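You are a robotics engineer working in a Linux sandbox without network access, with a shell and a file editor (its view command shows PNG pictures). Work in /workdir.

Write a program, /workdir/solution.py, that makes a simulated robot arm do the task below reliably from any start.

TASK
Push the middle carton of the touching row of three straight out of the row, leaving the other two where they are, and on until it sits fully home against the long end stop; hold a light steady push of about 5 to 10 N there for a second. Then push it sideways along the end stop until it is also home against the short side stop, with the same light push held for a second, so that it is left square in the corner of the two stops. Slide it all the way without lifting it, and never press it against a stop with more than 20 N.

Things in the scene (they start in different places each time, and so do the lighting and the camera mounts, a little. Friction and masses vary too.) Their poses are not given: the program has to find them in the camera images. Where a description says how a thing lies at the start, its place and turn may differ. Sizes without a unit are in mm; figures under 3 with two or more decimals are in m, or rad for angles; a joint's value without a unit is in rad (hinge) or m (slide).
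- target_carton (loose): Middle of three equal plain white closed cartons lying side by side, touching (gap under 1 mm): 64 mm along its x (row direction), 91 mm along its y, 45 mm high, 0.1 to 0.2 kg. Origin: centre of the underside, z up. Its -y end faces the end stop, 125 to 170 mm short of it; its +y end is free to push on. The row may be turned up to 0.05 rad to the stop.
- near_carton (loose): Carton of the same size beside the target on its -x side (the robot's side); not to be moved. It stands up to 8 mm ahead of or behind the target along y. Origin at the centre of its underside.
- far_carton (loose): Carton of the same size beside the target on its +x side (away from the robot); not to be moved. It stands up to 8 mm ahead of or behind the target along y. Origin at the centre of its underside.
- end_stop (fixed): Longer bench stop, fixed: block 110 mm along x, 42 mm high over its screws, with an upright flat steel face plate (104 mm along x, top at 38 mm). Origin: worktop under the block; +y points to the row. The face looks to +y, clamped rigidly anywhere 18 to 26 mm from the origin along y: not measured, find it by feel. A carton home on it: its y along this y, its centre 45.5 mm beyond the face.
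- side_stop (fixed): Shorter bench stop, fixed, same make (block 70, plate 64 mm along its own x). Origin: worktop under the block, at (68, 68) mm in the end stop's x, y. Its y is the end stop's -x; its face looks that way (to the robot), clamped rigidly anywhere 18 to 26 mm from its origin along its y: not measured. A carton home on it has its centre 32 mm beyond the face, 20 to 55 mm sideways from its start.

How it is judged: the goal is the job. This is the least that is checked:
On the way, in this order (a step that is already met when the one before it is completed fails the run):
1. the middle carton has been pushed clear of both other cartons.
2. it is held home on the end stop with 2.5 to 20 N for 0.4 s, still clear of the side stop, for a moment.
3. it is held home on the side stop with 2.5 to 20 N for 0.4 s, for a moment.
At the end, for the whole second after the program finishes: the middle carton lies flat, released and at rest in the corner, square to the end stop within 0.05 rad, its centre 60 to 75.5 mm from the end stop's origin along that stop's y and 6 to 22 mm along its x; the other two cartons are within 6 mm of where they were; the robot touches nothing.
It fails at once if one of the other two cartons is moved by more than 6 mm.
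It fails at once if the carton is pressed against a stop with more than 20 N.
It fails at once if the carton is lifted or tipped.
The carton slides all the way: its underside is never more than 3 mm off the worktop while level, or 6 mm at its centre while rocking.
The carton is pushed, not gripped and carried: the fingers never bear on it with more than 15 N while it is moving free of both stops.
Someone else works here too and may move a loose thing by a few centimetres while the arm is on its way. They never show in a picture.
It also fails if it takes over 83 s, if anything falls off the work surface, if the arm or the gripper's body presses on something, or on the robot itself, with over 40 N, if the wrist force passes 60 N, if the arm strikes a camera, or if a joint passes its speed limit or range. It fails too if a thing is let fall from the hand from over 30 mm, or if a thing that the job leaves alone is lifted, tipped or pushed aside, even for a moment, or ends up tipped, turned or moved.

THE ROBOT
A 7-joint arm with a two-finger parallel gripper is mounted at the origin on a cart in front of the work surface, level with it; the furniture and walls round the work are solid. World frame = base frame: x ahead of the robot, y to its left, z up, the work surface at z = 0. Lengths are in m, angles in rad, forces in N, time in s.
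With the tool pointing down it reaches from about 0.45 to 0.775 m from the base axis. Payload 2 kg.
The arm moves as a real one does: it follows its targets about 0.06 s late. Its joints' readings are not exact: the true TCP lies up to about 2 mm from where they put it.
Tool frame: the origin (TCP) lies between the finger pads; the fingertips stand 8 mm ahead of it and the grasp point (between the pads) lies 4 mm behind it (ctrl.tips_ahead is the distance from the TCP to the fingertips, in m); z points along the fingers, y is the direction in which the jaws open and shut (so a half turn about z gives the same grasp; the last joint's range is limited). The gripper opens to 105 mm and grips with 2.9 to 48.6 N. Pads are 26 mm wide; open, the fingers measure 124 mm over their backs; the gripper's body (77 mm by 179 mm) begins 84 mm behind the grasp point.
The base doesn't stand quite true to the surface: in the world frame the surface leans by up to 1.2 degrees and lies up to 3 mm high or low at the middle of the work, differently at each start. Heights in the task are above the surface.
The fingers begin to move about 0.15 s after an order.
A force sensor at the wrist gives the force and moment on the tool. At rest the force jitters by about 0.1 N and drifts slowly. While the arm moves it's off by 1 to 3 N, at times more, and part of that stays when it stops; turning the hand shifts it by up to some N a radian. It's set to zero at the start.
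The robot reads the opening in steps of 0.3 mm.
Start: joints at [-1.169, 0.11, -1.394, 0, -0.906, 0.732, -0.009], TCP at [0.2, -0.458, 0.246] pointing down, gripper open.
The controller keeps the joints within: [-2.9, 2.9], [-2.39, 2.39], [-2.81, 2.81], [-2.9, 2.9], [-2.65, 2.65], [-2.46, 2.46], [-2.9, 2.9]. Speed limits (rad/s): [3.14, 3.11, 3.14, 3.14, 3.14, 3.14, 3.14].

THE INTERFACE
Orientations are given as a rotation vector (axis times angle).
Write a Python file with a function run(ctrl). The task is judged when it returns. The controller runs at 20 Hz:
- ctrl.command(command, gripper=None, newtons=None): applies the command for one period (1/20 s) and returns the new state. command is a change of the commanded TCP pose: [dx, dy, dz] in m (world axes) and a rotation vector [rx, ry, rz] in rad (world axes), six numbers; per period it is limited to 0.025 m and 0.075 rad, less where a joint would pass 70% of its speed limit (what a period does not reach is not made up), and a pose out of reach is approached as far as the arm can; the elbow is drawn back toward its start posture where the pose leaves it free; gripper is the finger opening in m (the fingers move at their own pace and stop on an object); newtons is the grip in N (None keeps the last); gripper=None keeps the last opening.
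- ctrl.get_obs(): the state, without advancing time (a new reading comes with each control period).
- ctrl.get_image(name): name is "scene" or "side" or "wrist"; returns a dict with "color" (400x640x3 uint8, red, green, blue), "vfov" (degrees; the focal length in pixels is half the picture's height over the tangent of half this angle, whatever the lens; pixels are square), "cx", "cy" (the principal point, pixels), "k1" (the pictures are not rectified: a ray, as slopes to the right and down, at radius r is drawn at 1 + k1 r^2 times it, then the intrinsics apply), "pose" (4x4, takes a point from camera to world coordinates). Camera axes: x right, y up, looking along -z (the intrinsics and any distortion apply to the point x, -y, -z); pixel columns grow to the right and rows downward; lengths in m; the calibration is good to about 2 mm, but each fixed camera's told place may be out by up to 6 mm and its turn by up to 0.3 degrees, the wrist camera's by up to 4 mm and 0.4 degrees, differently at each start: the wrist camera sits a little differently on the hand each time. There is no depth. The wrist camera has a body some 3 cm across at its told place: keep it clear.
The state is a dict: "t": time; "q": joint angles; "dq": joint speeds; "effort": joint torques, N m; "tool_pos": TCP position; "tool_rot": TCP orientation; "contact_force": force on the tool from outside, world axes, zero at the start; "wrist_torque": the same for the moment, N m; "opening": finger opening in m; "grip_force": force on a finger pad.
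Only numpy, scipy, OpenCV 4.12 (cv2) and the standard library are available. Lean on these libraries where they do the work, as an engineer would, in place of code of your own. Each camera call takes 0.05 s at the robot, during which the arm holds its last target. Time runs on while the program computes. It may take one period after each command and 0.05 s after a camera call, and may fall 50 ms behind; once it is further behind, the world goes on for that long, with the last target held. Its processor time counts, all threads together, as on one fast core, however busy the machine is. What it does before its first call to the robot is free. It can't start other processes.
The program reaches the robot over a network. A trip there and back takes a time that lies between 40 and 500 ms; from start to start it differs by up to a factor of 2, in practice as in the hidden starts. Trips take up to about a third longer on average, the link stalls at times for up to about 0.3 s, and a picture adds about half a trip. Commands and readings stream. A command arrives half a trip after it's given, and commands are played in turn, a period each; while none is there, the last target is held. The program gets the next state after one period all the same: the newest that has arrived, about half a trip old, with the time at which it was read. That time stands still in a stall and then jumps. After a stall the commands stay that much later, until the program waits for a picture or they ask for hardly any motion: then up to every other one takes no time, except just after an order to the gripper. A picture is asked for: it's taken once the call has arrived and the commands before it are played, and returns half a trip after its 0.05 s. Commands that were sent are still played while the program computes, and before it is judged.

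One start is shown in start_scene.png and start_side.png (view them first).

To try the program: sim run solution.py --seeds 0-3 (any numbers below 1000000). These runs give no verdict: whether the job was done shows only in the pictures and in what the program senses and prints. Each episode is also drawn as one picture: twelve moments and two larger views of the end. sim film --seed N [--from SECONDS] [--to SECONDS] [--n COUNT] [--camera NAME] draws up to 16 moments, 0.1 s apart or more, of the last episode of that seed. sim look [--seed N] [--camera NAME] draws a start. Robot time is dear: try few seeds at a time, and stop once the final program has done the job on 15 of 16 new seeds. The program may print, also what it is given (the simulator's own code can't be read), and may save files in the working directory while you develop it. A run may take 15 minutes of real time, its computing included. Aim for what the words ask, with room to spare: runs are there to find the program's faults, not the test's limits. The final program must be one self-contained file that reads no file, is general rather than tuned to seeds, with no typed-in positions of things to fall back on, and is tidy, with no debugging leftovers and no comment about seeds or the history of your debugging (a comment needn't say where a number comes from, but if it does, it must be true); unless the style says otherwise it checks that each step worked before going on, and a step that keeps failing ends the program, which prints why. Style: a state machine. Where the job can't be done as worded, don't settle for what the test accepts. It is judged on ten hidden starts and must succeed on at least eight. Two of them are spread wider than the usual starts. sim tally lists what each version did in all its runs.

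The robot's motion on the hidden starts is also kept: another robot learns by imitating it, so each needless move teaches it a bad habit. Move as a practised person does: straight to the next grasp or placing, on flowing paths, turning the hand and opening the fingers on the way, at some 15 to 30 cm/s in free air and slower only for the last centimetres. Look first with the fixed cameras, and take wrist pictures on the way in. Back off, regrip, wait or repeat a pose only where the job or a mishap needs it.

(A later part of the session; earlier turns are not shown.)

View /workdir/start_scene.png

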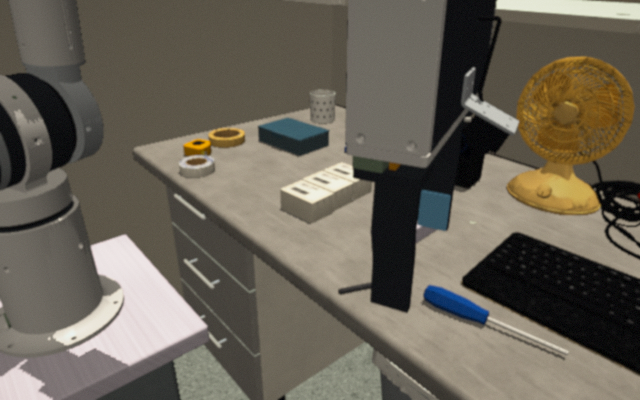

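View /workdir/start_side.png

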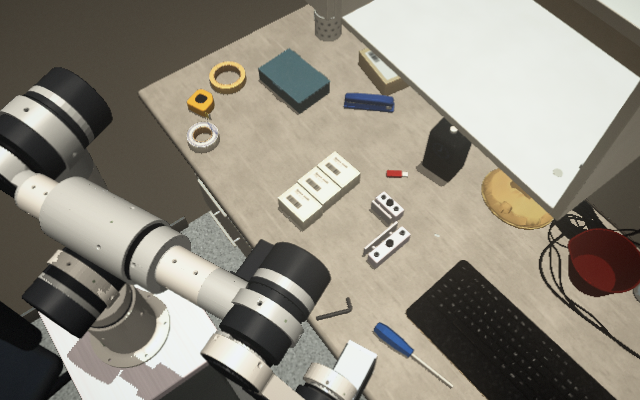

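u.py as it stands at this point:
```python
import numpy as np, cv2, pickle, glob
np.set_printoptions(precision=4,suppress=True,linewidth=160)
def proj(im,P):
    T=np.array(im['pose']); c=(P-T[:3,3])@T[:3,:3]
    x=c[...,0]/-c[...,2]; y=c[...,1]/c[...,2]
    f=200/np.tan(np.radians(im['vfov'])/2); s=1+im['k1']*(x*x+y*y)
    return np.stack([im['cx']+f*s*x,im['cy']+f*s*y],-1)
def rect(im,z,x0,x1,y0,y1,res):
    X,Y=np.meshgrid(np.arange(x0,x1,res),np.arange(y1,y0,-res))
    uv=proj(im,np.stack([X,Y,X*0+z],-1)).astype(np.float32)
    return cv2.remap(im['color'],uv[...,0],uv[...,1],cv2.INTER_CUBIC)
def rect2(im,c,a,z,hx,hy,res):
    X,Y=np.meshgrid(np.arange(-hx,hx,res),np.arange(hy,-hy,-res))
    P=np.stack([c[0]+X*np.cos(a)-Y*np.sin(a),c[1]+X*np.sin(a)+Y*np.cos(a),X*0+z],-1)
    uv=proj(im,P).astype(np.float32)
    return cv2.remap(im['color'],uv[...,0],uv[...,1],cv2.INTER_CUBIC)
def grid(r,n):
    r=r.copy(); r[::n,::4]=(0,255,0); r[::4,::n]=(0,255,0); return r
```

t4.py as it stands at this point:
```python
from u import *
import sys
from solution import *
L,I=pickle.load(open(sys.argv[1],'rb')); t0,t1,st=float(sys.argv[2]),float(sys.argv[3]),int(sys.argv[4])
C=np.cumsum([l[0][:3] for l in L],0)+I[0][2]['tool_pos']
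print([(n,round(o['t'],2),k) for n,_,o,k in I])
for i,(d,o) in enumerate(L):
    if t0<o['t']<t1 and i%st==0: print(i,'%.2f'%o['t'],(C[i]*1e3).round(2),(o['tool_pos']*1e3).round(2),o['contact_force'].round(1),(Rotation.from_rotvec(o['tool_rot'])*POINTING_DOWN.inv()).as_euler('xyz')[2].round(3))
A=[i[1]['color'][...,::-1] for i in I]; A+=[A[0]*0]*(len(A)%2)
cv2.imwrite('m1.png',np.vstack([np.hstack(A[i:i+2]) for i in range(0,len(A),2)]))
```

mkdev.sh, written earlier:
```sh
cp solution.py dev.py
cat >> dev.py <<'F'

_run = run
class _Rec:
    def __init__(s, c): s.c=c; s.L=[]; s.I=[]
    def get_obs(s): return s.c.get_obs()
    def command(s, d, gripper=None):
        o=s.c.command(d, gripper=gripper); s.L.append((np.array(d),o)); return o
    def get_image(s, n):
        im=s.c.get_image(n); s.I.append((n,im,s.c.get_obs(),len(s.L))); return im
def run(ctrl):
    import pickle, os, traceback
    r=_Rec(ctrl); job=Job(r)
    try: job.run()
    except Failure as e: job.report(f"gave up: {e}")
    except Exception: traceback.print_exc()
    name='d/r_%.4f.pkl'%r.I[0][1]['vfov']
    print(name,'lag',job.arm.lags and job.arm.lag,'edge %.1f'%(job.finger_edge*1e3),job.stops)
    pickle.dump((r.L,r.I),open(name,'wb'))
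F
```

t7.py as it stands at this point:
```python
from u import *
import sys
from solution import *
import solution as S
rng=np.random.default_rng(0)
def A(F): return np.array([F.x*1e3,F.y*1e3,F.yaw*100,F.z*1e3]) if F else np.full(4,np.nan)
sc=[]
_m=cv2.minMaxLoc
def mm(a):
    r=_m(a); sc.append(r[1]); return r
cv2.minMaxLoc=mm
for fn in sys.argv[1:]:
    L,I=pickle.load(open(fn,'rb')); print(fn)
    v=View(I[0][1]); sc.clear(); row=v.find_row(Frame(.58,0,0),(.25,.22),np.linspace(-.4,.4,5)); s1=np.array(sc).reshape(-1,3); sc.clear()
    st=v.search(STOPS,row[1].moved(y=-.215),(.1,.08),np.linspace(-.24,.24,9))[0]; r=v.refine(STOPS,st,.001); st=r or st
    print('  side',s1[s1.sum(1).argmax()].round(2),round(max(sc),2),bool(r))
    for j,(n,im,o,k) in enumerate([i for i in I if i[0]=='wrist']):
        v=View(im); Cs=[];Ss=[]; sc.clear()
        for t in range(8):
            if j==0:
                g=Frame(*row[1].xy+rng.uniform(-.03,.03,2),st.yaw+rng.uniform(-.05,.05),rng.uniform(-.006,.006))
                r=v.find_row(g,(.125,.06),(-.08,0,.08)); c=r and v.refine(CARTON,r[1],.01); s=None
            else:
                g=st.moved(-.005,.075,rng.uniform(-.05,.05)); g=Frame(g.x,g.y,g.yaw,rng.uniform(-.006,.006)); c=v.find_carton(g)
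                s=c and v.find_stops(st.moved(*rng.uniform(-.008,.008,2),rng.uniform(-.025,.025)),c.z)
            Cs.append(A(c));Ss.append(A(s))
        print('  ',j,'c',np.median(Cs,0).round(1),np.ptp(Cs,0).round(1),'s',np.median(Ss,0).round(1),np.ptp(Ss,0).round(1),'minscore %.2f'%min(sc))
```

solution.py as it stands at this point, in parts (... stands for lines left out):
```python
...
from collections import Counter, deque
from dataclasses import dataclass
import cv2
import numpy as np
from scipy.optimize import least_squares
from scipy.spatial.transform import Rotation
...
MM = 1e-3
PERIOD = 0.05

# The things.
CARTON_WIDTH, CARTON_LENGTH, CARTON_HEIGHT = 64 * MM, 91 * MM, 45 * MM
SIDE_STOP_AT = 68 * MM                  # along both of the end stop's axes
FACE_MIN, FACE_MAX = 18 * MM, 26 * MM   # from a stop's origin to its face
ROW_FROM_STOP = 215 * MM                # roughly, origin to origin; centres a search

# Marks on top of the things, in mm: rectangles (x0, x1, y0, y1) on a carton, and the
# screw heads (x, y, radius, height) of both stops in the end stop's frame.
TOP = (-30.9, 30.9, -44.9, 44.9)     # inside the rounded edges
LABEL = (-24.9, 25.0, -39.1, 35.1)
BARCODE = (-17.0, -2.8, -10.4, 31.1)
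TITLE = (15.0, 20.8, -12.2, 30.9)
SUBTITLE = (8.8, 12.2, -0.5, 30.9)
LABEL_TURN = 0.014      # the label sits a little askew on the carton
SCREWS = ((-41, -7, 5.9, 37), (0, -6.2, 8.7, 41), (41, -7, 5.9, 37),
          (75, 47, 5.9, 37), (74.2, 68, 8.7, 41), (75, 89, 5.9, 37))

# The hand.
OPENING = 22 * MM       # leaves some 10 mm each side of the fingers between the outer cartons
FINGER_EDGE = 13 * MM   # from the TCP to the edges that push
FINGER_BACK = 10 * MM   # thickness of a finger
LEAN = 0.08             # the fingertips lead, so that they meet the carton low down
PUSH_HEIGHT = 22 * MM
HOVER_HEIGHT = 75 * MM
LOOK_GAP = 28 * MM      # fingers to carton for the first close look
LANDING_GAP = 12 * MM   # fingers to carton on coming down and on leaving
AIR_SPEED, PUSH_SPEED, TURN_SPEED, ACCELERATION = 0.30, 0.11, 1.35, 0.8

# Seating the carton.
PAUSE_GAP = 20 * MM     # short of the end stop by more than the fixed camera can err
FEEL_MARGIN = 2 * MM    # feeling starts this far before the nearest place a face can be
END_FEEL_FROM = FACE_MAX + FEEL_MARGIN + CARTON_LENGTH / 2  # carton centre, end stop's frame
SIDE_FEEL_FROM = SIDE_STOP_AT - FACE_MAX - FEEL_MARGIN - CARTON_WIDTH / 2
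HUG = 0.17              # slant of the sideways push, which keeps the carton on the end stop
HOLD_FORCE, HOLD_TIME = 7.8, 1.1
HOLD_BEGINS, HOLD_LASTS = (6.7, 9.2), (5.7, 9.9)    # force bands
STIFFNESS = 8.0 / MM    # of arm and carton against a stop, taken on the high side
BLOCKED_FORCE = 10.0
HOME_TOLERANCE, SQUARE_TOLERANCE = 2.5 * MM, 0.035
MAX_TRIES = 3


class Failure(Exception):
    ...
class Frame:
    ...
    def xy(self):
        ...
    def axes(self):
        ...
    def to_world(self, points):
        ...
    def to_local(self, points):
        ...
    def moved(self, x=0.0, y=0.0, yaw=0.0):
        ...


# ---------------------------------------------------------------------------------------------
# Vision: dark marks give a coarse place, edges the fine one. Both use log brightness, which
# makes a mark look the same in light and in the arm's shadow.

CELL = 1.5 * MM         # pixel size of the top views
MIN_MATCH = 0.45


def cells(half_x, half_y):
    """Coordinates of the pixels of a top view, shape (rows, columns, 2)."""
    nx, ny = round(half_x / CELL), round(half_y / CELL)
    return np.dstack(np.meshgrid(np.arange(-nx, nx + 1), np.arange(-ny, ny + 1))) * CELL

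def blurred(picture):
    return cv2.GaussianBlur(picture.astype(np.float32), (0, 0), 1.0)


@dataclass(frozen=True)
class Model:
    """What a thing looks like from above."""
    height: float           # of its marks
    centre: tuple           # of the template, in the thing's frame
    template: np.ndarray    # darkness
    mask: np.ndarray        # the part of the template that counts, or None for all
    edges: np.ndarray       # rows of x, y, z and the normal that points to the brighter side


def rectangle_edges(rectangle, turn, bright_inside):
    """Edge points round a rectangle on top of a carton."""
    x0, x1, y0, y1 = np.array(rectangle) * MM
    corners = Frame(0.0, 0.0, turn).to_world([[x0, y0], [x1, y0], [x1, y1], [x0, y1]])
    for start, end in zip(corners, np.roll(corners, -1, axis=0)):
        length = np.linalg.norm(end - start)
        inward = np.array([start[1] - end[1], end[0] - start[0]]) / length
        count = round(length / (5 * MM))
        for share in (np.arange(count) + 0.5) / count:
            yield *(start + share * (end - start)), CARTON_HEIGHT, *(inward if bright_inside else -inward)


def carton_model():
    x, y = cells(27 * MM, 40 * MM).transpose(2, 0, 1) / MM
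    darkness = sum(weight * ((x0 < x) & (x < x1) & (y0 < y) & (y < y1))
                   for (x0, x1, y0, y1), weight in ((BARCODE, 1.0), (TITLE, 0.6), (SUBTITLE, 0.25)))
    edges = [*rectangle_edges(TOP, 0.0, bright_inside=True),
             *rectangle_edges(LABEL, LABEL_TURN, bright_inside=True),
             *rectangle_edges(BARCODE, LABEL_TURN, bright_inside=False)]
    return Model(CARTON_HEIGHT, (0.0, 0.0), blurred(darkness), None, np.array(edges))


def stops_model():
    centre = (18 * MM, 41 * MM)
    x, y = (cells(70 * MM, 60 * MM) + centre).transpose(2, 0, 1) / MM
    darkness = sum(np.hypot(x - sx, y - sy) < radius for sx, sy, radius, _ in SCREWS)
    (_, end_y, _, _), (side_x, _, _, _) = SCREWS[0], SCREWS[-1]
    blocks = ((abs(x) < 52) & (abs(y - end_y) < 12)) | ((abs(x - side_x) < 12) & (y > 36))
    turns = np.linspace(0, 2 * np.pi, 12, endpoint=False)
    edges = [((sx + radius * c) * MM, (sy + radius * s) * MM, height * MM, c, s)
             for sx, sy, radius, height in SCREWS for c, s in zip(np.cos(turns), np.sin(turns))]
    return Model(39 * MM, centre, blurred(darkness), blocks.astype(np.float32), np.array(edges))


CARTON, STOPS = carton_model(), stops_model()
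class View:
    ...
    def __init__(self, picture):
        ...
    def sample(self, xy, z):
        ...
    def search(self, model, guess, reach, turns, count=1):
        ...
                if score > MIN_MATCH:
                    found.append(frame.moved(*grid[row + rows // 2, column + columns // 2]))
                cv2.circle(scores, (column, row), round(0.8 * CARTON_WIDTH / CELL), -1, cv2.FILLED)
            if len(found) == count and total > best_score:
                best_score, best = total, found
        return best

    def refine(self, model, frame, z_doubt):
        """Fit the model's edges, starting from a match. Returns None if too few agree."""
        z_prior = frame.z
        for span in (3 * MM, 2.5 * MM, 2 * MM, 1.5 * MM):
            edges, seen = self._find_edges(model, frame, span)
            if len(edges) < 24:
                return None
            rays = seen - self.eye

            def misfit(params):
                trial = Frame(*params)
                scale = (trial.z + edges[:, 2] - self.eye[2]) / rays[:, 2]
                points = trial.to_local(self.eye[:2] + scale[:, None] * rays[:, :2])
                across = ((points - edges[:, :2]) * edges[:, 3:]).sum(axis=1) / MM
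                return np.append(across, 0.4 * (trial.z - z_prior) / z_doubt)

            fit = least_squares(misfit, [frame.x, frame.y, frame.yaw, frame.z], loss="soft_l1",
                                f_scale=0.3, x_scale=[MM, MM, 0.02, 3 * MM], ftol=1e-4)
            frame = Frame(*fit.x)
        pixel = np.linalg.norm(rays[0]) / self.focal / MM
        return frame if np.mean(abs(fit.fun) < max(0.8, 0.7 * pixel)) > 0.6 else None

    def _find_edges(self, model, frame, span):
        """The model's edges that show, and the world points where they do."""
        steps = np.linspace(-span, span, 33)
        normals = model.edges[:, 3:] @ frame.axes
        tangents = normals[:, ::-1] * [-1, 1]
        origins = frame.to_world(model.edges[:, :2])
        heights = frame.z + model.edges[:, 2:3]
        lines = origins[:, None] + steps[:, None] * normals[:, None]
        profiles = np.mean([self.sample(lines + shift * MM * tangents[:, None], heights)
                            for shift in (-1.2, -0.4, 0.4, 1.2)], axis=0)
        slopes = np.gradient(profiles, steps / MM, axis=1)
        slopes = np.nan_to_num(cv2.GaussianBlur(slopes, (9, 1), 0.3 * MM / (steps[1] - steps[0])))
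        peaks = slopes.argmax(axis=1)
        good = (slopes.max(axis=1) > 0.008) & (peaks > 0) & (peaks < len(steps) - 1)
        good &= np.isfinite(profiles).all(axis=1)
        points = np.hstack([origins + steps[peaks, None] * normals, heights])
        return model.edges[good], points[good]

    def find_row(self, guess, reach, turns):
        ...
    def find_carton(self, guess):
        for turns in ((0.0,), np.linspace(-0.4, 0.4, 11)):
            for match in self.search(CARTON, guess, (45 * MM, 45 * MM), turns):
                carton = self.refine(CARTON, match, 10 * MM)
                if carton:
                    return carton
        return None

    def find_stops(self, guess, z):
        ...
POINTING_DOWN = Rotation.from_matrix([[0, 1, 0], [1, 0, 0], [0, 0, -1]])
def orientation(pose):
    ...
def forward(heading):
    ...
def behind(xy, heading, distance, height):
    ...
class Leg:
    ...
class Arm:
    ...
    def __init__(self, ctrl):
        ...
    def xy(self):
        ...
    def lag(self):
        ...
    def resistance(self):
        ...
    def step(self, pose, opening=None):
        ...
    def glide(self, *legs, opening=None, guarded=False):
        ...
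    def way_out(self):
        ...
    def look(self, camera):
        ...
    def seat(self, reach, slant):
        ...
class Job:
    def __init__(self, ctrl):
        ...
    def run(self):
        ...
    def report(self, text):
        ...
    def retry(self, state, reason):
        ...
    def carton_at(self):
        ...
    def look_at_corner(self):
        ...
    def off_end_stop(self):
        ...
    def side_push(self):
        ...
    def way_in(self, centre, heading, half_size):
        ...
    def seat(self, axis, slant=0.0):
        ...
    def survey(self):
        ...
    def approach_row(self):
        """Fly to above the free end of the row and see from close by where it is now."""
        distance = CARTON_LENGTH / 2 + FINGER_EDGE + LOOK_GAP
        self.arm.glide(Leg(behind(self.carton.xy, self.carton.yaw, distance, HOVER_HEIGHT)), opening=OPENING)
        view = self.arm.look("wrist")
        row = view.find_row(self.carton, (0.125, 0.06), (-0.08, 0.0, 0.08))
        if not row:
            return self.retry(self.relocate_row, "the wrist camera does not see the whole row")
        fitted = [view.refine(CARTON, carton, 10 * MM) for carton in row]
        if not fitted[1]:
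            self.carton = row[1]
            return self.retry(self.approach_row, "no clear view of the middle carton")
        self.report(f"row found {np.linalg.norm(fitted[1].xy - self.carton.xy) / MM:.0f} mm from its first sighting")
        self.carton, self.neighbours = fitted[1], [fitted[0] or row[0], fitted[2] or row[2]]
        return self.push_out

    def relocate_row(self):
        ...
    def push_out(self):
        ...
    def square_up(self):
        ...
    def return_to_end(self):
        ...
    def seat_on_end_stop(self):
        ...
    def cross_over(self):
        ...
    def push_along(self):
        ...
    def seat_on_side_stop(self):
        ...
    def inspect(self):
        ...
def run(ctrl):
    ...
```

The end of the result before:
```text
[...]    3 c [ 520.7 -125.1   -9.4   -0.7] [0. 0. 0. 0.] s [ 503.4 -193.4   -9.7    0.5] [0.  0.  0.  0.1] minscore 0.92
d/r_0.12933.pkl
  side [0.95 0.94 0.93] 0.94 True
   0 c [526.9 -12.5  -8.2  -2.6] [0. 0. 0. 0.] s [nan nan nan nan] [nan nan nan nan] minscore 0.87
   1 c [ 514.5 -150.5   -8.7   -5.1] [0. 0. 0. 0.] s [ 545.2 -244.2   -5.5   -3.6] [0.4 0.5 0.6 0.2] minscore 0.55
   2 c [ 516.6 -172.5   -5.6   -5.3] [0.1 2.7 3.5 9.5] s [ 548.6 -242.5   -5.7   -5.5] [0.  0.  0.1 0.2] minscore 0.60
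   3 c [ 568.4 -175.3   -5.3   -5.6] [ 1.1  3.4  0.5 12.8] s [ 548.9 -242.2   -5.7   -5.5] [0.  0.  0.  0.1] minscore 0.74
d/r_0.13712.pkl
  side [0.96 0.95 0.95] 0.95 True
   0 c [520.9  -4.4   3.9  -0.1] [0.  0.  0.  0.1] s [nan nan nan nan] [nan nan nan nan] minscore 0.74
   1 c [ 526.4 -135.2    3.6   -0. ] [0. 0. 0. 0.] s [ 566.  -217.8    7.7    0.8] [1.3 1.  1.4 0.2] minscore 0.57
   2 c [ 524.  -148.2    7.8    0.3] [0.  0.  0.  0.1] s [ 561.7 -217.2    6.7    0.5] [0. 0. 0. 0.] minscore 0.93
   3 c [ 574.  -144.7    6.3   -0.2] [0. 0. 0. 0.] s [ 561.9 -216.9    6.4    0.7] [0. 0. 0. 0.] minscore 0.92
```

```bash
cd /workdir; cat > t8.py <<'E'
from u import *
import sys
from solution import *
A=[]
for fn in ['d/r_0.07662.pkl','d/r_0.13712.pkl']:
  L,I=pickle.load(open(fn,'rb'))
  v=View(I[0][1]); row=v.find_row(Frame(.58,0,0),(.25,.22),np.linspace(-.4,.4,5))
  st=v.search(STOPS,row[1].moved(y=-.215),(.1,.08),np.linspace(-.24,.24,9))[0]; st=v.refine(STOPS,st,.001) or st
  B=[]
  for j in (2,4):
    im=I[j][1]; v=View(im); s=v.find_stops(st,0)
    r=rect2(im,s.to_world([.03,.04]),s.yaw,s.z+.036,.07,.07,.0002).copy(); r=grid(r,50)
    e,p=v._find_edges(STOPS,s,.002)
    p=v.eye+(p-v.eye)*((s.z+.036-v.eye[2])/(p[:,2:]-v.eye[2]))
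    for x,y in s.to_local(p[:,:2])-[.03,.04]: cv2.circle(r,(int(350+x/.0002),int(350-y/.0002)),2,(255,0,0),-1)
    B.append(r)
  A.append(np.hstack(B))
cv2.imwrite('m1.png',np.vstack(A)[...,::-1])
E
python3 t8.py
```

View /workdir/m1.png

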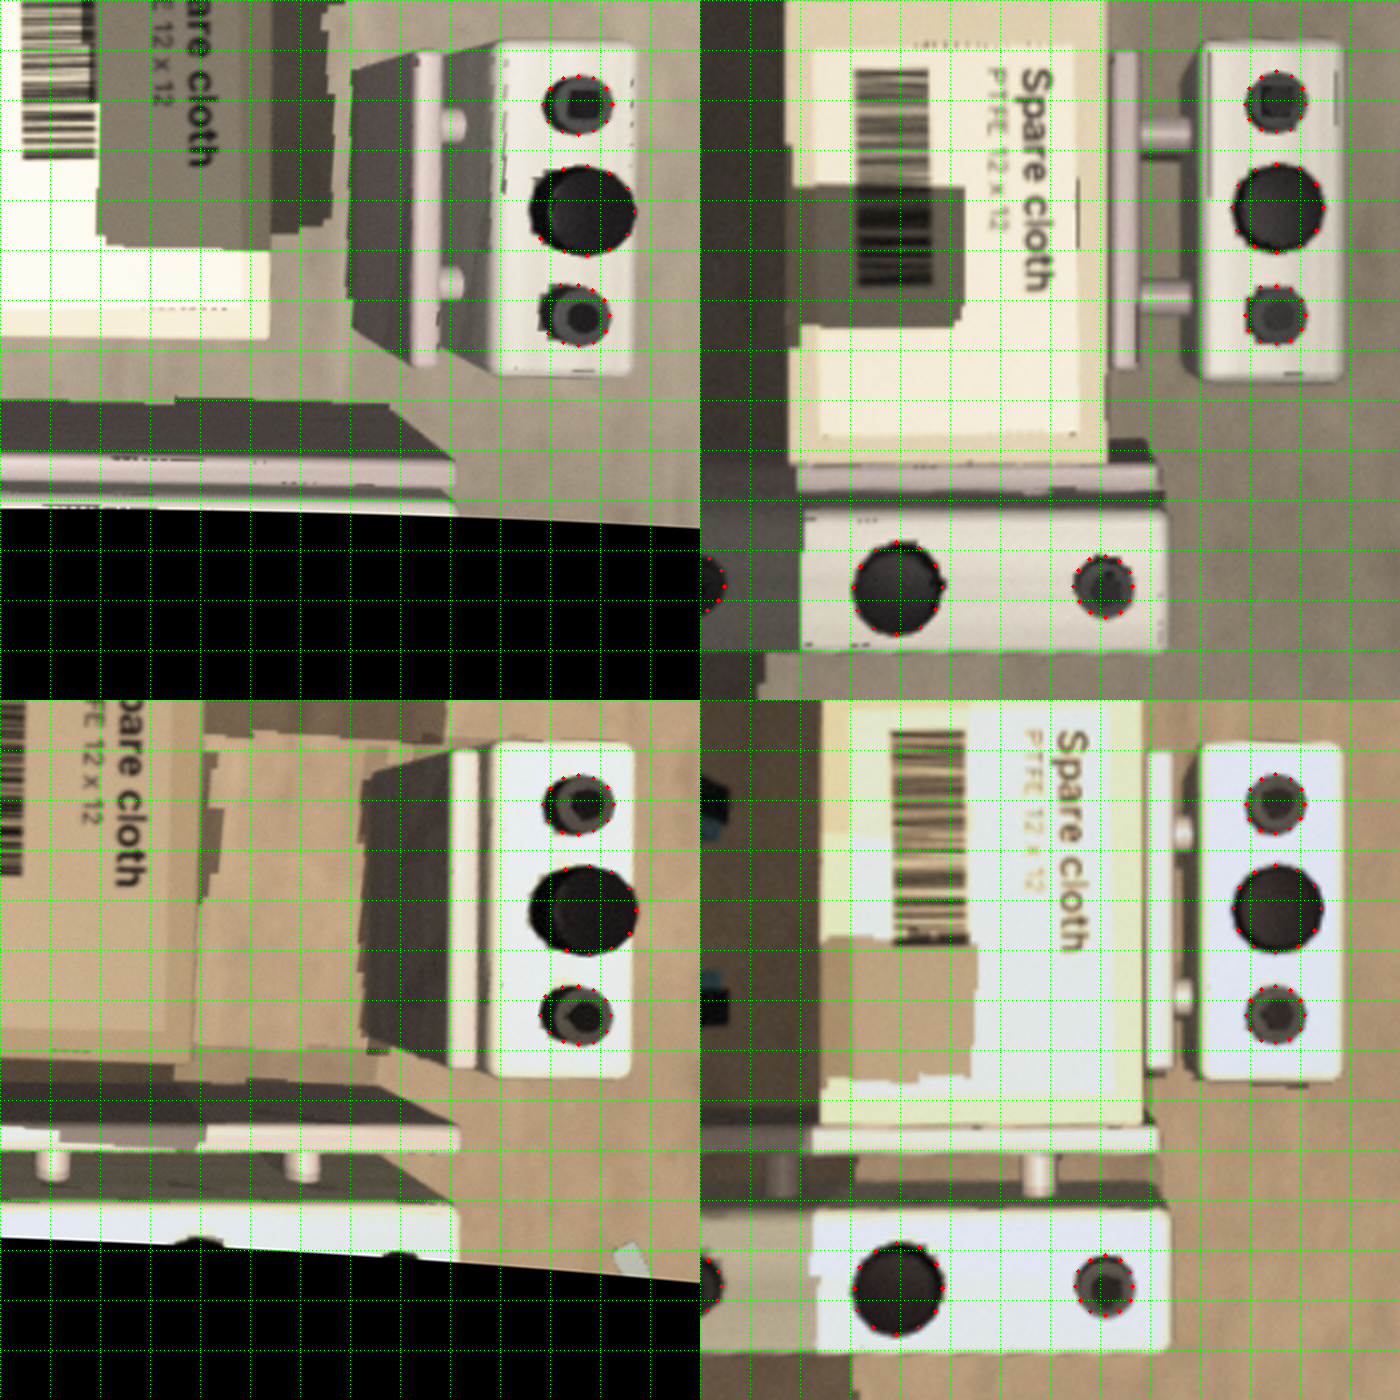

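```bash
cd /workdir; python3 - <<'E'
s=open('solution.py').read()
def rep(a,b):
    global s
    assert s.count(a)==1,a
    s=s.replace(a,b)
rep("""# Marks on top of the things, in mm: rectangles (x0, x1, y0, y1) on a carton, and the
# screw heads (x, y, radius, height) of both stops in the end stop's frame.
""","""# What shows from above, in mm. Rectangles are (x0, x1, y0, y1). First a carton:
""")
rep("SCREWS = (","""# Then both stops, in the end stop's frame: the blocks' tops and the screws (x, y, radius, height).
BLOCKS, BLOCK_HEIGHT = ((-54.3, 54.3, -21.3, 7.3), (60.7, 89.3, 33.7, 102.3)), 32.3
SCREWS = (""")
rep('''def rectangle_edges(rectangle, turn, bright_inside):
    """Edge points round a rectangle on top of a carton."""''','''def rectangle_edges(rectangle, height, turn=0.0, bright_inside=True):''')
rep("(end - start)), CARTON_HEIGHT, *(","(end - start)), height, *(")
rep("""TOP, 0.0, bright_inside=True)""","TOP, CARTON_HEIGHT)")
rep("""LABEL, LABEL_TURN, bright_inside=True)""","LABEL, CARTON_HEIGHT, LABEL_TURN)")
rep("""BARCODE, LABEL_TURN,""","BARCODE, CARTON_HEIGHT, LABEL_TURN,")
rep("""    darkness = sum(weight * ((x0 < x) & (x < x1) & (y0 < y) & (y < y1))
                   for (x0, x1, y0, y1), weight in ((BARCODE, 1.0), (TITLE, 0.6), (SUBTITLE, 0.25)))
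""","""    darkness = inside(BARCODE, x, y) + 0.6 * inside(TITLE, x, y) + 0.25 * inside(SUBTITLE, x, y)
""")
rep("def rectangle_edges(","""def inside(rectangle, x, y, margin=0.0):
    x0, x1, y0, y1 = rectangle
    return (x0 + margin < x) & (x < x1 - margin) & (y0 + margin < y) & (y < y1 - margin)


def rectangle_edges(""")
rep("""    (_, end_y, _, _), (side_x, _, _, _) = SCREWS[0], SCREWS[-1]
    blocks = ((abs(x) < 52) & (abs(y - end_y) < 12)) | ((abs(x - side_x) < 12) & (y > 36))
""","""    blocks = sum(inside(block, x, y, margin=2.3) for block in BLOCKS)
""")
rep("""    return Model(39 * MM""","""    edges += [edge for block in BLOCKS for edge in rectangle_edges(block, BLOCK_HEIGHT * MM)]
    return Model(39 * MM""")
a=s.index("    def refine("); b=s.index("    def _find_edges")
s=s[:a]+'''    def refine(self, model, match, z_doubt):
        """Fit the model's edges, starting from a match. Returns None if too few agree.

        Where the worktop's height is in much doubt, fits from several heights compete.
        """
        shifts = (0.0, -z_doubt, z_doubt) if z_doubt > 3 * MM else (0.0,)
        starts = []
        for shift in shifts:
            share = shift / (self.eye[2] - match.z - model.height)
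            starts.append(Frame(*(match.xy + share * (self.eye[:2] - match.xy)), match.yaw, match.z + shift))
        agreeing, frame = max((self._fit(model, start, z_doubt) for start in starts), key=lambda fit: fit[0])
        return frame if agreeing >= MIN_EDGES else None

    def _fit(self, model, frame, z_doubt):
        """The number of edge points that agree with the fitted frame, and that frame."""
        z_prior = frame.z
        for span in (3 * MM, 2.5 * MM, 2 * MM, 1.5 * MM):
            edges, seen = self._find_edges(model, frame, span)
            if len(edges) < MIN_EDGES:
                return 0, None
            rays = seen - self.eye

            def misfit(params):
                trial = Frame(*params)
                scale = (trial.z + edges[:, 2] - self.eye[2]) / rays[:, 2]
                points = trial.to_local(self.eye[:2] + scale[:, None] * rays[:, :2])
                across = ((points - edges[:, :2]) * edges[:, 3:]).sum(axis=1) / MM
                return np.append(across, 0.4 * (trial.z - z_prior) / z_doubt)

            fit = least_squares(misfit, [frame.x, frame.y, frame.yaw, frame.z], loss="soft_l1",
                                f_scale=0.3, x_scale=[MM, MM, 0.02, 3 * MM], ftol=1e-4)
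            frame = Frame(*fit.x)
        pixel = np.linalg.norm(rays[0]) / self.focal / MM
        return np.sum(abs(fit.fun) < max(0.7, 0.6 * pixel)), frame

'''+s[b:]
rep("MIN_MATCH = 0.45\n","MIN_MATCH = 0.4         # correlation of the dark marks\nMIN_EDGES = 36          # edge points that must agree with a fit\n")
rep("self.refine(CARTON, match, 10 * MM)","self.refine(CARTON, match, 4 * MM)")
rep("""        fitted = [view.refine(CARTON, carton, 10 * MM) for carton in row]
        if not fitted[1]:
            self.carton = row[1]
            return self.retry(self.approach_row, "no clear view of the middle carton")
        self.report(f"row found {np.linalg.norm(fitted[1].xy - self.carton.xy) / MM:.0f} mm from its first sighting")
        self.carton, self.neighbours = fitted[1], [fitted[0] or row[0], fitted[2] or row[2]]
""","""        middle = view.refine(CARTON, row[1], 6 * MM)
        if not middle:
            self.carton = row[1]
            return self.retry(self.approach_row, "no clear view of the middle carton")
        self.report(f"row found {np.linalg.norm(middle.xy - self.carton.xy) / MM:.0f} mm from where it was seen before")
        self.carton, self.neighbours = middle, [row[0], row[2]]
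""")
open('solution.py','w').write(s)
E
sed -i 's/r\[1\],.01)/r[1],.006)/; s/^for fn in sys/ag=[]\n_f=View._fit\ndef ff(*a):\n    r=_f(*a); ag.append((a[1] is CARTON,r[0])); return r\nView._fit=ff\nfor fn in sys/; s/Ss=\[\]; sc.clear()/Ss=[]; sc.clear(); ag.clear()/; s/%min(sc))/%min(sc),[np.median([a for c,a in ag if c==k] or [0]) for k in (1,0)])/' t7.py; python3 t7.py d/r_*.pkl
```

```text
d/r_0.07662.pkl
  side [0.96 0.96 0.95] 0.91 True
   0 c [561.3  30.2   2.    0.1] [0.  0.  0.  0.1] s [nan nan nan nan] [nan nan nan nan] minscore 0.80 [np.float64(128.0), np.float64(0.0)]
   1 c [563.6 -85.6   2.2  -0.1] [0. 0. 0. 0.] s [ 583.  -172.2    0.6    2.3] [0.1 0.  0.  0.1] minscore 0.56 [np.float64(132.0), np.float64(74.0)]
   2 c [ 561.1 -109.6    1.5   -1. ] [0.  0.  0.1 0.1] s [ 582.6 -172.6    1.4    1.3] [0. 0. 0. 0.] minscore 0.88 [np.float64(133.0), np.float64(163.0)]
   3 c [ 591.5 -109.1    2.    -0.3] [0.  0.  0.1 0.1] s [ 582.7 -172.7    1.7    0.9] [0.  0.  0.  0.1] minscore 0.93 [np.float64(131.0), np.float64(162.0)]
d/r_0.09132.pkl
  side [0.95 0.94 0.93] 0.92 True
   0 c [543.  154.9  -8.7   4.2] [0. 0. 0. 0.] s [nan nan nan nan] [nan nan nan nan] minscore 0.88 [np.float64(132.0), np.float64(0.0)]
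   1 c [532.6  34.3  -8.3   2.7] [0.  0.  0.  0.1] s [545.5 -59.1  -7.6   4.7] [0.1 0.1 0.1 0. ] minscore 0.55 [np.float64(125.0), np.float64(63.0)]
   2 c [527.6   7.5  -6.1   2.1] [0.  0.  0.  0.1] s [543.9 -58.7  -6.6   2.9] [0. 0. 0. 0.] minscore 0.91 [np.float64(126.0), np.float64(167.0)]
   3 c [564.5   5.   -6.1   2.5] [0.  0.  0.1 0.1] s [543.9 -58.9  -6.4   3. ] [0.  0.  0.  0.1] minscore 0.93 [np.float64(128.0), np.float64(162.0)]
d/r_0.12026.pkl
  side [0.96 0.95 0.95] 0.89 True
   0 c [557.9  48.7   0.6   4.2] [0.  0.  0.  0.1] s [nan nan nan nan] [nan nan nan nan] minscore 0.80 [np.float64(133.0), np.float64(0.0)]
   1 c [558.8 -59.3   1.1   3.9] [0. 0. 0. 0.] s [ 570.5 -155.7   -3.1    4.7] [0. 0. 0. 0.] minscore 0.57 [np.float64(131.0), np.float64(64.0)]
   2 c [556.8 -88.   -2.8   3.9] [0.  0.  0.  0.1] s [ 570.5 -157.2   -2.8    3.9] [0. 0. 0. 0.] minscore 0.89 [np.float64(133.0), np.float64(167.0)]
   3 c [589.7 -88.9  -2.8   3. ] [0.  0.  0.1 0. ] s [ 570.4 -157.1   -2.9    4.3] [0. 0. 0. 0.] minscore 0.95 [np.float64(133.0), np.float64(163.0)]
d/r_0.12103.pkl
  side [0.94 0.93 0.93] 0.92 True
   0 c [509.7  23.  -10.1  -0.5] [0. 0. 0. 0.] s [nan nan nan nan] [nan nan nan nan] minscore 0.81 [np.float64(131.0), np.float64(0.0)]
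   1 c [ 496.7 -101.4   -9.8   -0.1] [0. 0. 0. 0.] s [ 503.7 -194.6   -9.4    0.9] [0.1 0.1 0.1 0. ] minscore 0.57 [np.float64(126.0), np.float64(65.0)]
   2 c [ 494.1 -122.6   -9.9   -0.2] [0.  0.  0.  0.1] s [ 503.3 -193.3   -9.6    0.7] [0.  0.  0.  0.1] minscore 0.93 [np.float64(133.0), np.float64(167.0)]
   3 c [ 520.7 -125.1   -9.4   -0.7] [0. 0. 0. 0.] s [ 503.2 -193.4   -9.6    0.9] [0. 0. 0. 0.] minscore 0.92 [np.float64(132.0), np.float64(169.0)]
d/r_0.12933.pkl
  side [0.95 0.94 0.93] 0.94 True
   0 c [526.9 -12.5  -8.2  -2.5] [0. 0. 0. 0.] s [nan nan nan nan] [nan nan nan nan] minscore 0.87 [np.float64(133.0), np.float64(0.0)]
   1 c [ 514.5 -150.5   -8.7   -5.1] [0. 0. 0. 0.] s [ 544.6 -243.4   -6.5   -3.8] [0.1 0.1 0.1 0.2] minscore 0.55 [np.float64(125.0), np.float64(61.5)]
   2 c [ 516.6 -172.5   -5.6   -5.3] [0.  0.  0.  0.1] s [ 548.6 -242.4   -5.7   -5.3] [0. 0. 0. 0.] minscore 0.70 [np.float64(122.0), np.float64(122.0)]
   3 c [ 568.4 -175.3   -5.3   -5.6] [0.  0.  0.  0.1] s [ 548.8 -242.2   -5.7   -5.2] [0. 0. 0. 0.] minscore 0.91 [np.float64(127.0), np.float64(167.0)]
d/r_0.13712.pkl
  side [0.96 0.95 0.95] 0.95 True
   0 c [520.9  -4.4   3.9  -0.1] [0.  0.  0.  0.1] s [nan nan nan nan] [nan nan nan nan] minscore 0.73 [np.float64(131.0), np.float64(0.0)]
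   1 c [ 526.4 -135.2    3.6   -0. ] [0. 0. 0. 0.] s [ 565.2 -216.9    6.5    0.6] [0. 0. 0. 0.] minscore 0.57 [np.float64(132.0), np.float64(89.0)]
   2 c [ 524.  -148.2    7.8    0.3] [0.  0.  0.  0.1] s [ 561.5 -217.2    6.7    0.9] [0. 0. 0. 0.] minscore 0.93 [np.float64(132.0), np.float64(150.0)]
   3 c [ 574.  -144.7    6.3   -0.2] [0. 0. 0. 0.] s [ 561.7 -216.9    6.5    1.4] [0. 0. 0. 0.] minscore 0.93 [np.float64(133.0), np.float64(166.0)]
```

```bash
cd /workdir; python3 t4.py d/r_0.12103.pkl 9.7 11 1;python3 t4.py d/r_0.12933.pkl 11.9 13 1; python3 t4.py d/r_0.12933.pkl 16.5 25 3;  python3 t4.py d/r_0.12933.pkl 0 5 4
```

```text
[('side', 0.23, 0), ('wrist', 4.35, 71), ('wrist', 7.05, 119), ('wrist', 14.3, 258), ('wrist', 21.02, 386)]
171 9.73 [500.48 -65.42  22.  ] [501.03 -65.18  22.62] [ 0.7  8.1 -1.6] -0.093
172 9.78 [500.47 -65.46  22.  ] [501.04 -65.2   22.61] [ 0.8  8.5 -1.7] -0.093
173 9.82 [500.47 -65.51  22.  ] [501.04 -65.2   22.61] [ 0.9  8.4 -1.8] -0.093
174 9.88 [500.46 -65.59  22.  ] [501.03 -65.2   22.61] [ 0.7  8.5 -1.6] -0.093
175 9.92 [500.46 -65.59  22.  ] [501.04 -65.2   22.61] [ 0.8  8.5 -1.8] -0.093
176 9.97 [500.46 -65.63  22.  ] [501.03 -65.2   22.61] [ 0.9  8.4 -1.7] -0.093
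177 10.03 [500.45 -65.71  22.  ] [501.04 -65.2   22.61] [ 0.7  8.6 -1.7] -0.093
178 10.06 [500.45 -65.71  22.  ] [501.04 -65.2   22.61] [ 0.8  8.7 -1.8] -0.093
179 10.12 [500.45 -65.73  22.  ] [501.03 -65.2   22.61] [ 0.8  8.7 -1.7] -0.093
180 10.18 [500.44 -65.78  22.  ] [501.04 -65.2   22.61] [ 0.8  8.7 -1.7] -0.092
181 10.22 [500.44 -65.85  22.  ] [501.04 -65.19  22.61] [ 0.8  8.7 -1.9] -0.092
182 10.28 [500.44 -65.86  22.  ] [501.03 -65.19  22.61] [ 0.8  8.7 -1.8] -0.092
183 10.32 [500.43 -65.9   22.  ] [501.04 -65.2   22.61] [ 0.8  8.6 -1.9] -0.092
184 10.38 [500.42 -65.98  22.  ] [501.04 -65.2   22.61] [ 0.8  8.7 -1.7] -0.092
185 10.43 [500.42 -65.98  22.  ] [501.04 -65.21  22.61] [ 0.6  9.5 -1.9] -0.092
186 10.48 [500.42 -65.98  22.  ] [501.03 -65.29  22.6 ] [ 1.1 11.4 -2. ] -0.092
187 10.53 [500.42 -65.98  22.  ] [501.03 -65.3   22.61] [ 1.2 11.6 -2. ] -0.092
188 10.57 [500.42 -65.98  22.  ] [501.03 -65.3   22.6 ] [ 1.3 11.9 -2. ] -0.092
189 10.63 [500.42 -65.98  22.  ] [501.03 -65.31  22.6 ] [ 1.1 12.1 -2.1] -0.093
190 10.68 [500.42 -65.98  22.  ] [501.03 -65.31  22.6 ] [ 1.2 12.1 -1.9] -0.093
191 10.73 [500.42 -65.98  22.  ] [501.03 -65.31  22.6 ] [ 1.4 12.1 -1.9] -0.093
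192 10.78 [500.42 -65.98  22.  ] [501.03 -65.31  22.6 ] [ 1.2 12.  -1.9] -0.093
193 10.83 [500.42 -65.98  22.  ] [501.03 -65.32  22.6 ] [ 1.3 12.1 -2. ] -0.093
194 10.87 [500.42 -65.98  22.  ] [501.04 -65.32  22.6 ] [ 1.1 12.2 -1.9] -0.093
195 10.91 [500.42 -65.98  22.  ] [501.04 -65.31  22.61] [ 1.2 12.1 -2. ] -0.093
196 10.97 [500.42 -65.98  22.  ] [501.03 -65.32  22.61] [ 1.2 12.  -2.1] -0.093
197 10.99 [500.42 -65.98  22.  ] [501.03 -65.32  22.61] [ 1.2 12.2 -1.9] -0.093
[('side', 0.43, 0), ('wrist', 4.46, 69), ('wrist', 7.42, 121), ('wrist', 16.62, 297), ('wrist', 25.92, 476)]
210 11.93 [ 517.47 -113.54   22.  ] [ 517.45 -112.9    22.94] [ 0.5  7.  -1.9] -0.056
211 11.97 [ 517.46 -113.63   22.  ] [ 517.45 -112.9    22.94] [ 0.4  6.8 -1.9] -0.056
212 12.01 [ 517.46 -113.7    22.  ] [ 517.46 -112.9    22.94] [ 0.4  7.  -2. ] -0.056
213 12.07 [ 517.46 -113.7    22.  ] [ 517.45 -112.9    22.94] [ 0.4  7.  -1.9] -0.056
214 12.09 [ 517.46 -113.7    22.  ] [ 517.45 -112.89   22.94] [ 0.4  6.9 -2. ] -0.056
215 12.18 [ 517.46 -113.71   22.  ] [ 517.46 -112.89   22.94] [ 0.4  6.8 -1.9] -0.056
216 12.22 [ 517.45 -113.76   22.  ] [ 517.45 -112.9    22.94] [ 0.5  6.9 -1.9] -0.056
217 12.27 [ 517.45 -113.77   22.  ] [ 517.46 -112.9    22.94] [ 0.4  7.  -1.8] -0.056
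218 12.32 [ 517.45 -113.78   22.  ] [ 517.45 -112.89   22.94] [ 0.3  7.  -2. ] -0.056
219 12.37 [ 517.45 -113.87   22.  ] [ 517.45 -112.9    22.94] [ 0.4  6.8 -1.9] -0.056
220 12.40 [ 517.44 -113.95   22.  ] [ 517.45 -112.9    22.94] [ 0.4  6.9 -1.8] -0.056
221 12.46 [ 517.44 -113.95   22.  ] [ 517.45 -112.89   22.94] [ 0.3  7.  -1.9] -0.056
222 12.52 [ 517.44 -113.95   22.  ] [ 517.45 -112.9    22.94] [ 0.2  6.9 -2.1] -0.056
223 12.55 [ 517.44 -113.96   22.  ] [ 517.45 -112.9    22.94] [ 0.3  6.8 -2.1] -0.056
224 12.60 [ 517.44 -114.02   22.  ] [ 517.41 -112.96   22.93] [ 0.1  8.6 -2.1] -0.056
225 12.68 [ 517.44 -114.02   22.  ] [ 517.36 -113.04   22.92] [ 0.  10.5 -2.2] -0.056
226 12.72 [ 517.44 -114.02   22.  ] [ 517.36 -113.04   22.91] [ 0.1 10.4 -2.1] -0.056
227 12.78 [ 517.44 -114.02   22.  ] [ 517.36 -113.04   22.91] [ 0.  10.4 -2.1] -0.056
228 12.82 [ 517.44 -114.02   22.  ] [ 517.36 -113.04   22.91] [ 0.  10.4 -2.4] -0.056
229 12.88 [ 517.44 -114.02   22.  ] [ 517.35 -113.04   22.91] [-0.1 10.5 -2.3] -0.056
230 12.91 [ 517.44 -114.02   22.  ] [ 517.35 -113.04   22.91] [ 0.1 10.5 -2.4] -0.056
231 12.97 [ 517.44 -114.02   22.  ] [ 517.36 -113.04   22.92] [-0.1 10.4 -2.2] -0.056
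[('side', 0.43, 0), ('wrist', 4.46, 69), ('wrist', 7.42, 121), ('wrist', 16.62, 297), ('wrist', 25.92, 476)]
297 16.68 [ 454.3  -166.23   74.01] [ 455.54 -166.54   77.39] [-2.6 -2.6 -0.3] 1.516
300 16.82 [ 456.58 -164.37   60.55] [ 454.75 -166.85   76.73] [-2.8 -2.8 -0.1] 1.515
303 16.95 [ 456.58 -164.37   39.36] [ 454.84 -166.9    75.69] [-2.6 -2.9  0.9] 1.514
306 17.12 [ 456.78 -164.42   24.04] [ 455.96 -167.6    56.3 ] [-1.3 -4.   0.5] 1.51
309 17.27 [ 459.82 -165.12   22.  ] [ 454.65 -165.62   34.11] [-1.2 -2.6  1. ] 1.51
312 17.42 [ 466.17 -166.57   22.  ] [ 455.46 -164.78   21.98] [-2.8 -2.5 -0.1] 1.511
315 17.57 [ 474.97 -168.58   22.  ] [ 457.98 -164.51   19.69] [-3.8 -3.  -0. ] 1.514
318 17.71 [ 485.02 -170.89   22.  ] [ 466.96 -166.76   21.66] [-2.5 -2.8 -1.3] 1.515
321 17.88 [ 494.97 -173.16   22.  ] [ 477.17 -168.84   21.98] [-3.1 -2.8 -0.9] 1.514
324 18.00 [ 503.47 -175.11   22.  ] [ 486.23 -170.89   22.17] [-2.8 -2.  -0.5] 1.514
327 18.17 [ 509.37 -176.46   22.  ] [ 496.77 -173.21   22.35] [-3.4 -2.2  0.3] 1.514
330 18.31 [ 511.87 -177.04   22.  ] [ 504.79 -175.01   22.49] [-4.1 -1.5 -0.5] 1.513
333 18.48 [ 512.2  -177.11   22.  ] [ 510.75 -176.31   22.51] [-2.3 -2.6 -0.3] 1.513
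336 18.62 [ 512.61 -177.2    22.  ] [ 512.42 -176.68   22.55] [-3.1 -2.  -0.3] 1.513
339 18.77 [ 512.8  -177.25   22.  ] [ 512.65 -176.78   22.78] [-2.8 -2.5 -0.5] 1.513
342 18.93 [ 513.21 -177.34   22.  ] [ 513.02 -177.18   22.76] [-2.9 -2.1 -0.3] 1.513
345 19.07 [ 513.62 -177.44   22.  ] [ 513.09 -177.54   22.65] [-3.7 -1.8  0.4] 1.514
348 19.22 [ 513.83 -177.49   22.  ] [ 513.29 -177.61   22.63] [-3.3 -1.8  0.4] 1.513
351 19.38 [ 514.24 -177.58   22.  ] [ 513.72 -177.77   22.57] [-3.2 -1.6  0.1] 1.513
354 19.51 [ 514.61 -177.67   22.  ] [ 514.02 -177.75   22.6 ] [-3.2 -2.4 -0.4] 1.514
357 19.67 [ 514.9  -177.73   22.  ] [ 514.5  -177.83   22.58] [-3.1 -1.6 -0.2] 1.515
360 19.77 [ 515.31 -177.83   22.  ] [ 514.62 -177.88   22.58] [-3.  -2.   0.1] 1.515
363 19.97 [ 515.57 -177.89   22.  ] [ 515.01 -178.02   22.57] [-3.2 -2.  -0.1] 1.515
366 20.12 [ 515.98 -177.98   22.  ] [ 515.54 -178.21   22.58] [-3.4 -2.  -0.2] 1.514
369 20.27 [ 516.37 -178.07   22.  ] [ 515.62 -178.25   22.58] [-3.3 -2.  -0.2] 1.514
372 20.41 [ 516.62 -178.13   22.  ] [ 515.95 -178.37   22.58] [-3.2 -1.8 -0.5] 1.514
375 20.57 [ 517.03 -178.23   22.  ] [ 516.36 -178.52   22.58] [-3.1 -1.9  0.1] 1.514
378 20.71 [ 517.42 -178.31   22.  ] [ 516.62 -178.61   22.58] [-3.4 -2.2 -0.6] 1.514
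381 20.86 [ 517.69 -178.38   22.  ] [ 517.1  -178.79   22.59] [-3.1 -2.  -0.1] 1.514
384 21.02 [ 518.09 -178.47   22.  ] [ 517.25 -178.85   22.58] [-3.4 -2.   0.2] 1.514
387 21.14 [ 518.36 -178.53   22.  ] [ 517.64 -178.7    22.61] [-2.8 -2.9 -0.1] 1.514
390 21.32 [ 518.76 -178.63   22.  ] [ 518.29 -178.7    22.59] [-2.3 -2.5 -0. ] 1.515
393 21.47 [ 519.17 -178.72   22.  ] [ 518.56 -178.8    22.61] [-2.8 -2.4 -0.4] 1.514
396 21.61 [ 519.47 -178.79   22.  ] [ 518.89 -178.92   22.6 ] [-3.1 -2.4 -0.2] 1.514
399 21.76 [ 519.83 -178.87   22.  ] [ 519.15 -178.99   22.56] [-3.1 -1.9  0.1] 1.514
402 21.92 [ 520.24 -178.96   22.  ] [ 519.51 -179.13   22.57] [-3.1 -1.9 -0.2] 1.514
405 22.06 [ 520.53 -179.03   22.  ] [ 519.93 -179.29   22.58] [-3.1 -1.9 -0.3] 1.514
408 22.22 [ 520.91 -179.12   22.  ] [ 520.18 -179.39   22.59] [-3.  -1.9 -0.3] 1.514
411 22.36 [ 521.22 -179.19   22.  ] [ 520.29 -179.41   22.55] [-3.8 -1.3  0.3] 1.514
414 22.52 [ 521.42 -179.24   22.  ] [ 520.39 -179.36   22.5 ] [-6.  -2.6  1.7] 1.514
417 22.67 [ 521.51 -179.26   22.  ] [ 520.47 -179.31   22.48] [-8.  -3.   3.2] 1.514
420 22.77 [ 521.64 -179.29   22.  ] [ 520.48 -179.31   22.47] [-8.3 -3.1  3.5] 1.514
423 22.97 [ 521.73 -179.31   22.  ] [ 520.49 -179.32   22.47] [-8.8 -3.   4. ] 1.514
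426 23.12 [ 521.76 -179.32   22.  ] [ 520.5  -179.32   22.46] [-9.3 -2.9  4.4] 1.514
429 23.26 [ 521.76 -179.32   22.  ] [ 520.51 -179.32   22.46] [-9.5 -2.8  4.6] 1.514
432 23.38 [ 521.89 -179.35   22.  ] [ 520.51 -179.33   22.46] [-9.6 -2.9  4.8] 1.514
435 23.57 [ 521.93 -179.36   22.  ] [ 520.52 -179.33   22.46] [-9.7 -2.8  5. ] 1.514
438 23.71 [ 521.93 -179.36   22.  ] [ 520.53 -179.33   22.46] [-10.1  -2.6   5.2] 1.514
441 23.88 [ 521.93 -179.36   22.  ] [ 520.53 -179.33   22.45] [-10.3  -2.8   5.4] 1.514
444 24.01 [ 521.93 -179.36   22.  ] [ 520.53 -179.34   22.45] [-10.4  -2.8   5.4] 1.514
447 24.16 [ 521.93 -179.36   22.  ] [ 520.53 -179.33   22.45] [-10.3  -2.8   5.4] 1.514
450 24.32 [ 521.93 -179.36   22.  ] [ 520.54 -179.34   22.46] [-10.3  -2.8   5.4] 1.514
453 24.46 [ 521.93 -179.36   22.  ] [ 520.53 -179.33   22.45] [-10.2  -2.9   5.4] 1.514
456 24.62 [ 521.93 -179.36   22.  ] [ 520.54 -179.33   22.46] [-10.3  -2.9   5.4] 1.514
459 24.77 [ 521.42 -179.33   22.  ] [ 520.53 -179.34   22.45] [-10.4  -2.8   5.4] 1.514
462 24.90 [ 515.37 -178.98   22.  ] [ 520.53 -179.33   22.45] [-10.2  -2.9   5.5] 1.514
[('side', 0.43, 0), ('wrist', 4.46, 69), ('wrist', 7.42, 121), ('wrist', 16.62, 297), ('wrist', 25.92, 476)]
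0 0.65 [ 199.78 -457.85  245.79] [ 199.61 -458.13  245.88] [-0.   0.1  0.1] 0.411
4 0.86 [ 203.93 -451.08  243.64] [ 199.61 -458.13  245.88] [ 0.1 -0.1  0. ] 0.411
8 1.05 [ 213.49 -435.48  238.68] [ 201.05 -455.86  244.77] [-1.3 -0.3  0.2] 0.403
12 1.26 [ 228.12 -411.6   231.08] [ 210.51 -441.3   240.74] [-1.2  0.3  0.3] 0.393
16 1.45 [ 247.34 -380.23  221.09] [ 223.87 -419.73  234.28] [ 1.1 -0.8 -0.3] 0.377
20 1.64 [ 270.49 -342.43  209.07] [ 240.63 -393.01  225.96] [ 0.6  1.  -0.7] 0.354
24 1.86 [ 296.81 -299.49  195.4 ] [ 264.77 -353.69  213.67] [ 0.3  0.  -0. ] 0.32
28 2.07 [ 325.39 -252.83  180.56] [ 291.16 -310.2   199.96] [2.1 0.4 1.8] 0.283
32 2.25 [ 355.28 -204.05  165.03] [ 311.6  -275.52  189.05] [-1.5 -1.5  0.9] 0.252
36 2.46 [ 385.47 -154.78  149.36] [ 339.91 -224.37  172.84] [-0.9 -1.4  0.7] 0.21
40 2.63 [ 414.94 -106.68  134.05] [ 366.8  -181.71  162.  ] [0.1 1.7 1.6] 0.174
44 2.84 [442.69 -61.38 119.64] [ 396.83 -130.49  144.88] [ 1.3 -1.2 -0.5] 0.131
48 3.06 [467.8  -20.41 106.6 ] [424.31 -79.38 125.91] [ 1.3 -0.7 -0.2] 0.088
52 3.25 [489.41  14.86  95.38] [450.31 -38.47 112.94] [1.  0.7 2.5] 0.053
56 3.46 [506.79  43.24  86.35] [475.57   1.   100.38] [-1.4  0.1 -0.5] 0.02
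60 3.65 [519.37  63.76  79.82] [494.2   31.32  90.75] [ 1.2  2.3 -1.8] -0.006
64 3.86 [526.71  75.74  76.01] [509.83  56.57  82.78] [ 2.6  0.4 -1.1] -0.028
68 4.07 [528.64  78.9   75.  ] [522.32  71.05  78.36] [2.2 0.9 0.3] -0.041
72 4.65 [531.05  66.72  72.16] [528.31  78.71  75.46] [ 1.6  0.5 -0.3] -0.048
76 4.86 [532.83  57.71  48.63] [529.48  76.54  75.82] [0.5 2.3 0.6] -0.052
```

```bash
cd /workdir; python3 - <<'E'
s=open('solution.py').read()
def rep(a,b):
    global s
    assert s.count(a)==1,a
    s=s.replace(a,b)
rep("""HOLD_FORCE, HOLD_TIME = 7.8, 1.1
HOLD_BEGINS, HOLD_LASTS = (6.7, 9.2), (5.7, 9.9)    # force bands
""","""HOLD_FORCE, HOLD_TIME = 7.8, 1.1
HOLD_BEGINS, HOLD_LASTS = (6.0, 10.2), (5.2, 10.7)  # force bands; the joints slip in steps of up to 4 N
""")
rep("MIN_EDGES = 36          # edge points that must agree with a fit\n","")
rep("brighter side\n","brighter side\n    min_edges: int          # how many of them must agree with a fit\n")
rep("None, np.array(edges))","None, np.array(edges), 80)")
rep("np.float32), np.array(edges))","np.float32), np.array(edges), 40)")
s=s.replace("MIN_EDGES","model.min_edges")
open('solution.py','w').write(s)
E
rm d/r_*; sh mkdev.sh
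cp dev.py devA.py; cat >> devA.py <<'E'
_s=Job.survey
def survey(self):
    r=_s(self); self.carton=self.carton.moved(0.03,-0.035); return r
Job.survey=survey
_o=Job.off_end_stop; _n=[0]
def off(self):
    _n[0]+=1; return _n[0] in (1,3) or _o(self)
Job.off_end_stop=off
E
cp dev.py devB.py; cat >> devB.py <<'E'
_s=Job.survey
def survey(self):
    r=_s(self); self.carton=self.carton.moved(-0.045,0.035); return r
Job.survey=survey
_i=Job.inspect; _n=[0]
def inspect(self):
    _n[0]+=1
    if _n[0]==1: self.home[0]+=.005
    r=_i(self)
    if r is None:
        for p in ([.36,-.14,.075],[.34,-.12,.035]):
            self.arm.glide(Leg(np.r_[p,self.arm.pose[3:]])); self.arm.look('side'); print(self.arm.state['tool_pos'],self.arm.state['q'])
    return r
Job.inspect=inspect
E
sim run devA.py --seeds 20; sim run devB.py --seeds 21
```

```text
seed 20: ran (47.48 s, 0.62 s of it while the program computed)
  peaks (forces smoothed over 0.04 s; joint_speed as a share of its limit): {'wrist_N': 10.24, 'joint_speed': 0.51}
  printed:
      4.4 s  row found 49 mm from where it was seen before
     11.6 s  held 5.9 N on the end stop, centre at 67.6 mm
     14.2 s  the carton is not home on the end stop; trying again
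     20.8 s  held 6.5 N on the end stop, centre at 67.1 mm
     29.3 s  held 7.2 N on the side stop, centre at 14.0 mm
     30.5 s  the carton has left the end stop; trying again
     37.6 s  held 6.5 N on the end stop, centre at 67.1 mm
     44.9 s  held 6.5 N on the side stop, centre at 13.9 mm
     46.0 s  done: centre at (13.1, 67.7) mm, -0.002 rad from square
    d/r_0.10443.pkl lag 5 edge 12.8 Frame(x=np.float64(0.5622798475878402), y=np.float64(-0.1569027692871159), yaw=np.float64(0.007185470360527457), z=np.float64(0.005756596925670703))
seed 20 drawn, picture: /workdir/pics/film_14_20.png
1 run
seed 21: ran (30.11 s, 0.37 s of it while the program computed)
  peaks (forces smoothed over 0.04 s; joint_speed as a share of its limit): {'wrist_N': 9.54, 'joint_speed': 0.5}
  printed:
      4.4 s  row found 64 mm from where it was seen before
     12.5 s  held 7.8 N on the end stop, centre at 67.4 mm
     20.3 s  held 6.5 N on the side stop, centre at 12.9 mm
     21.4 s  the carton is not home on the side stop; trying again
     25.5 s  held 6.6 N on the side stop, centre at 12.9 mm
     26.6 s  done: centre at (13.4, 67.5) mm, -0.002 rad from square
    [ 0.35999435 -0.14125578  0.07636678] [-0.41039125 -0.13813914 -2.03669864  0.02557563 -0.83459908  0.33054707
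     -0.32277364]
    [ 0.3386415  -0.11947134  0.03450084] [-0.37826359 -0.14797304 -2.15321823  0.02661435 -0.80269007  0.2587732
     -0.29392072]
    d/r_0.13950.pkl lag 5 edge 13.9 Frame(x=np.float64(0.5611503906180355), y=np.float64(-0.17711155306122955), yaw=np.float64(-0.09498940144003949), z=np.float64(0.0033991119027498907))
seed 21 drawn, picture: /workdir/pics/film_15_21.png
1 run
```

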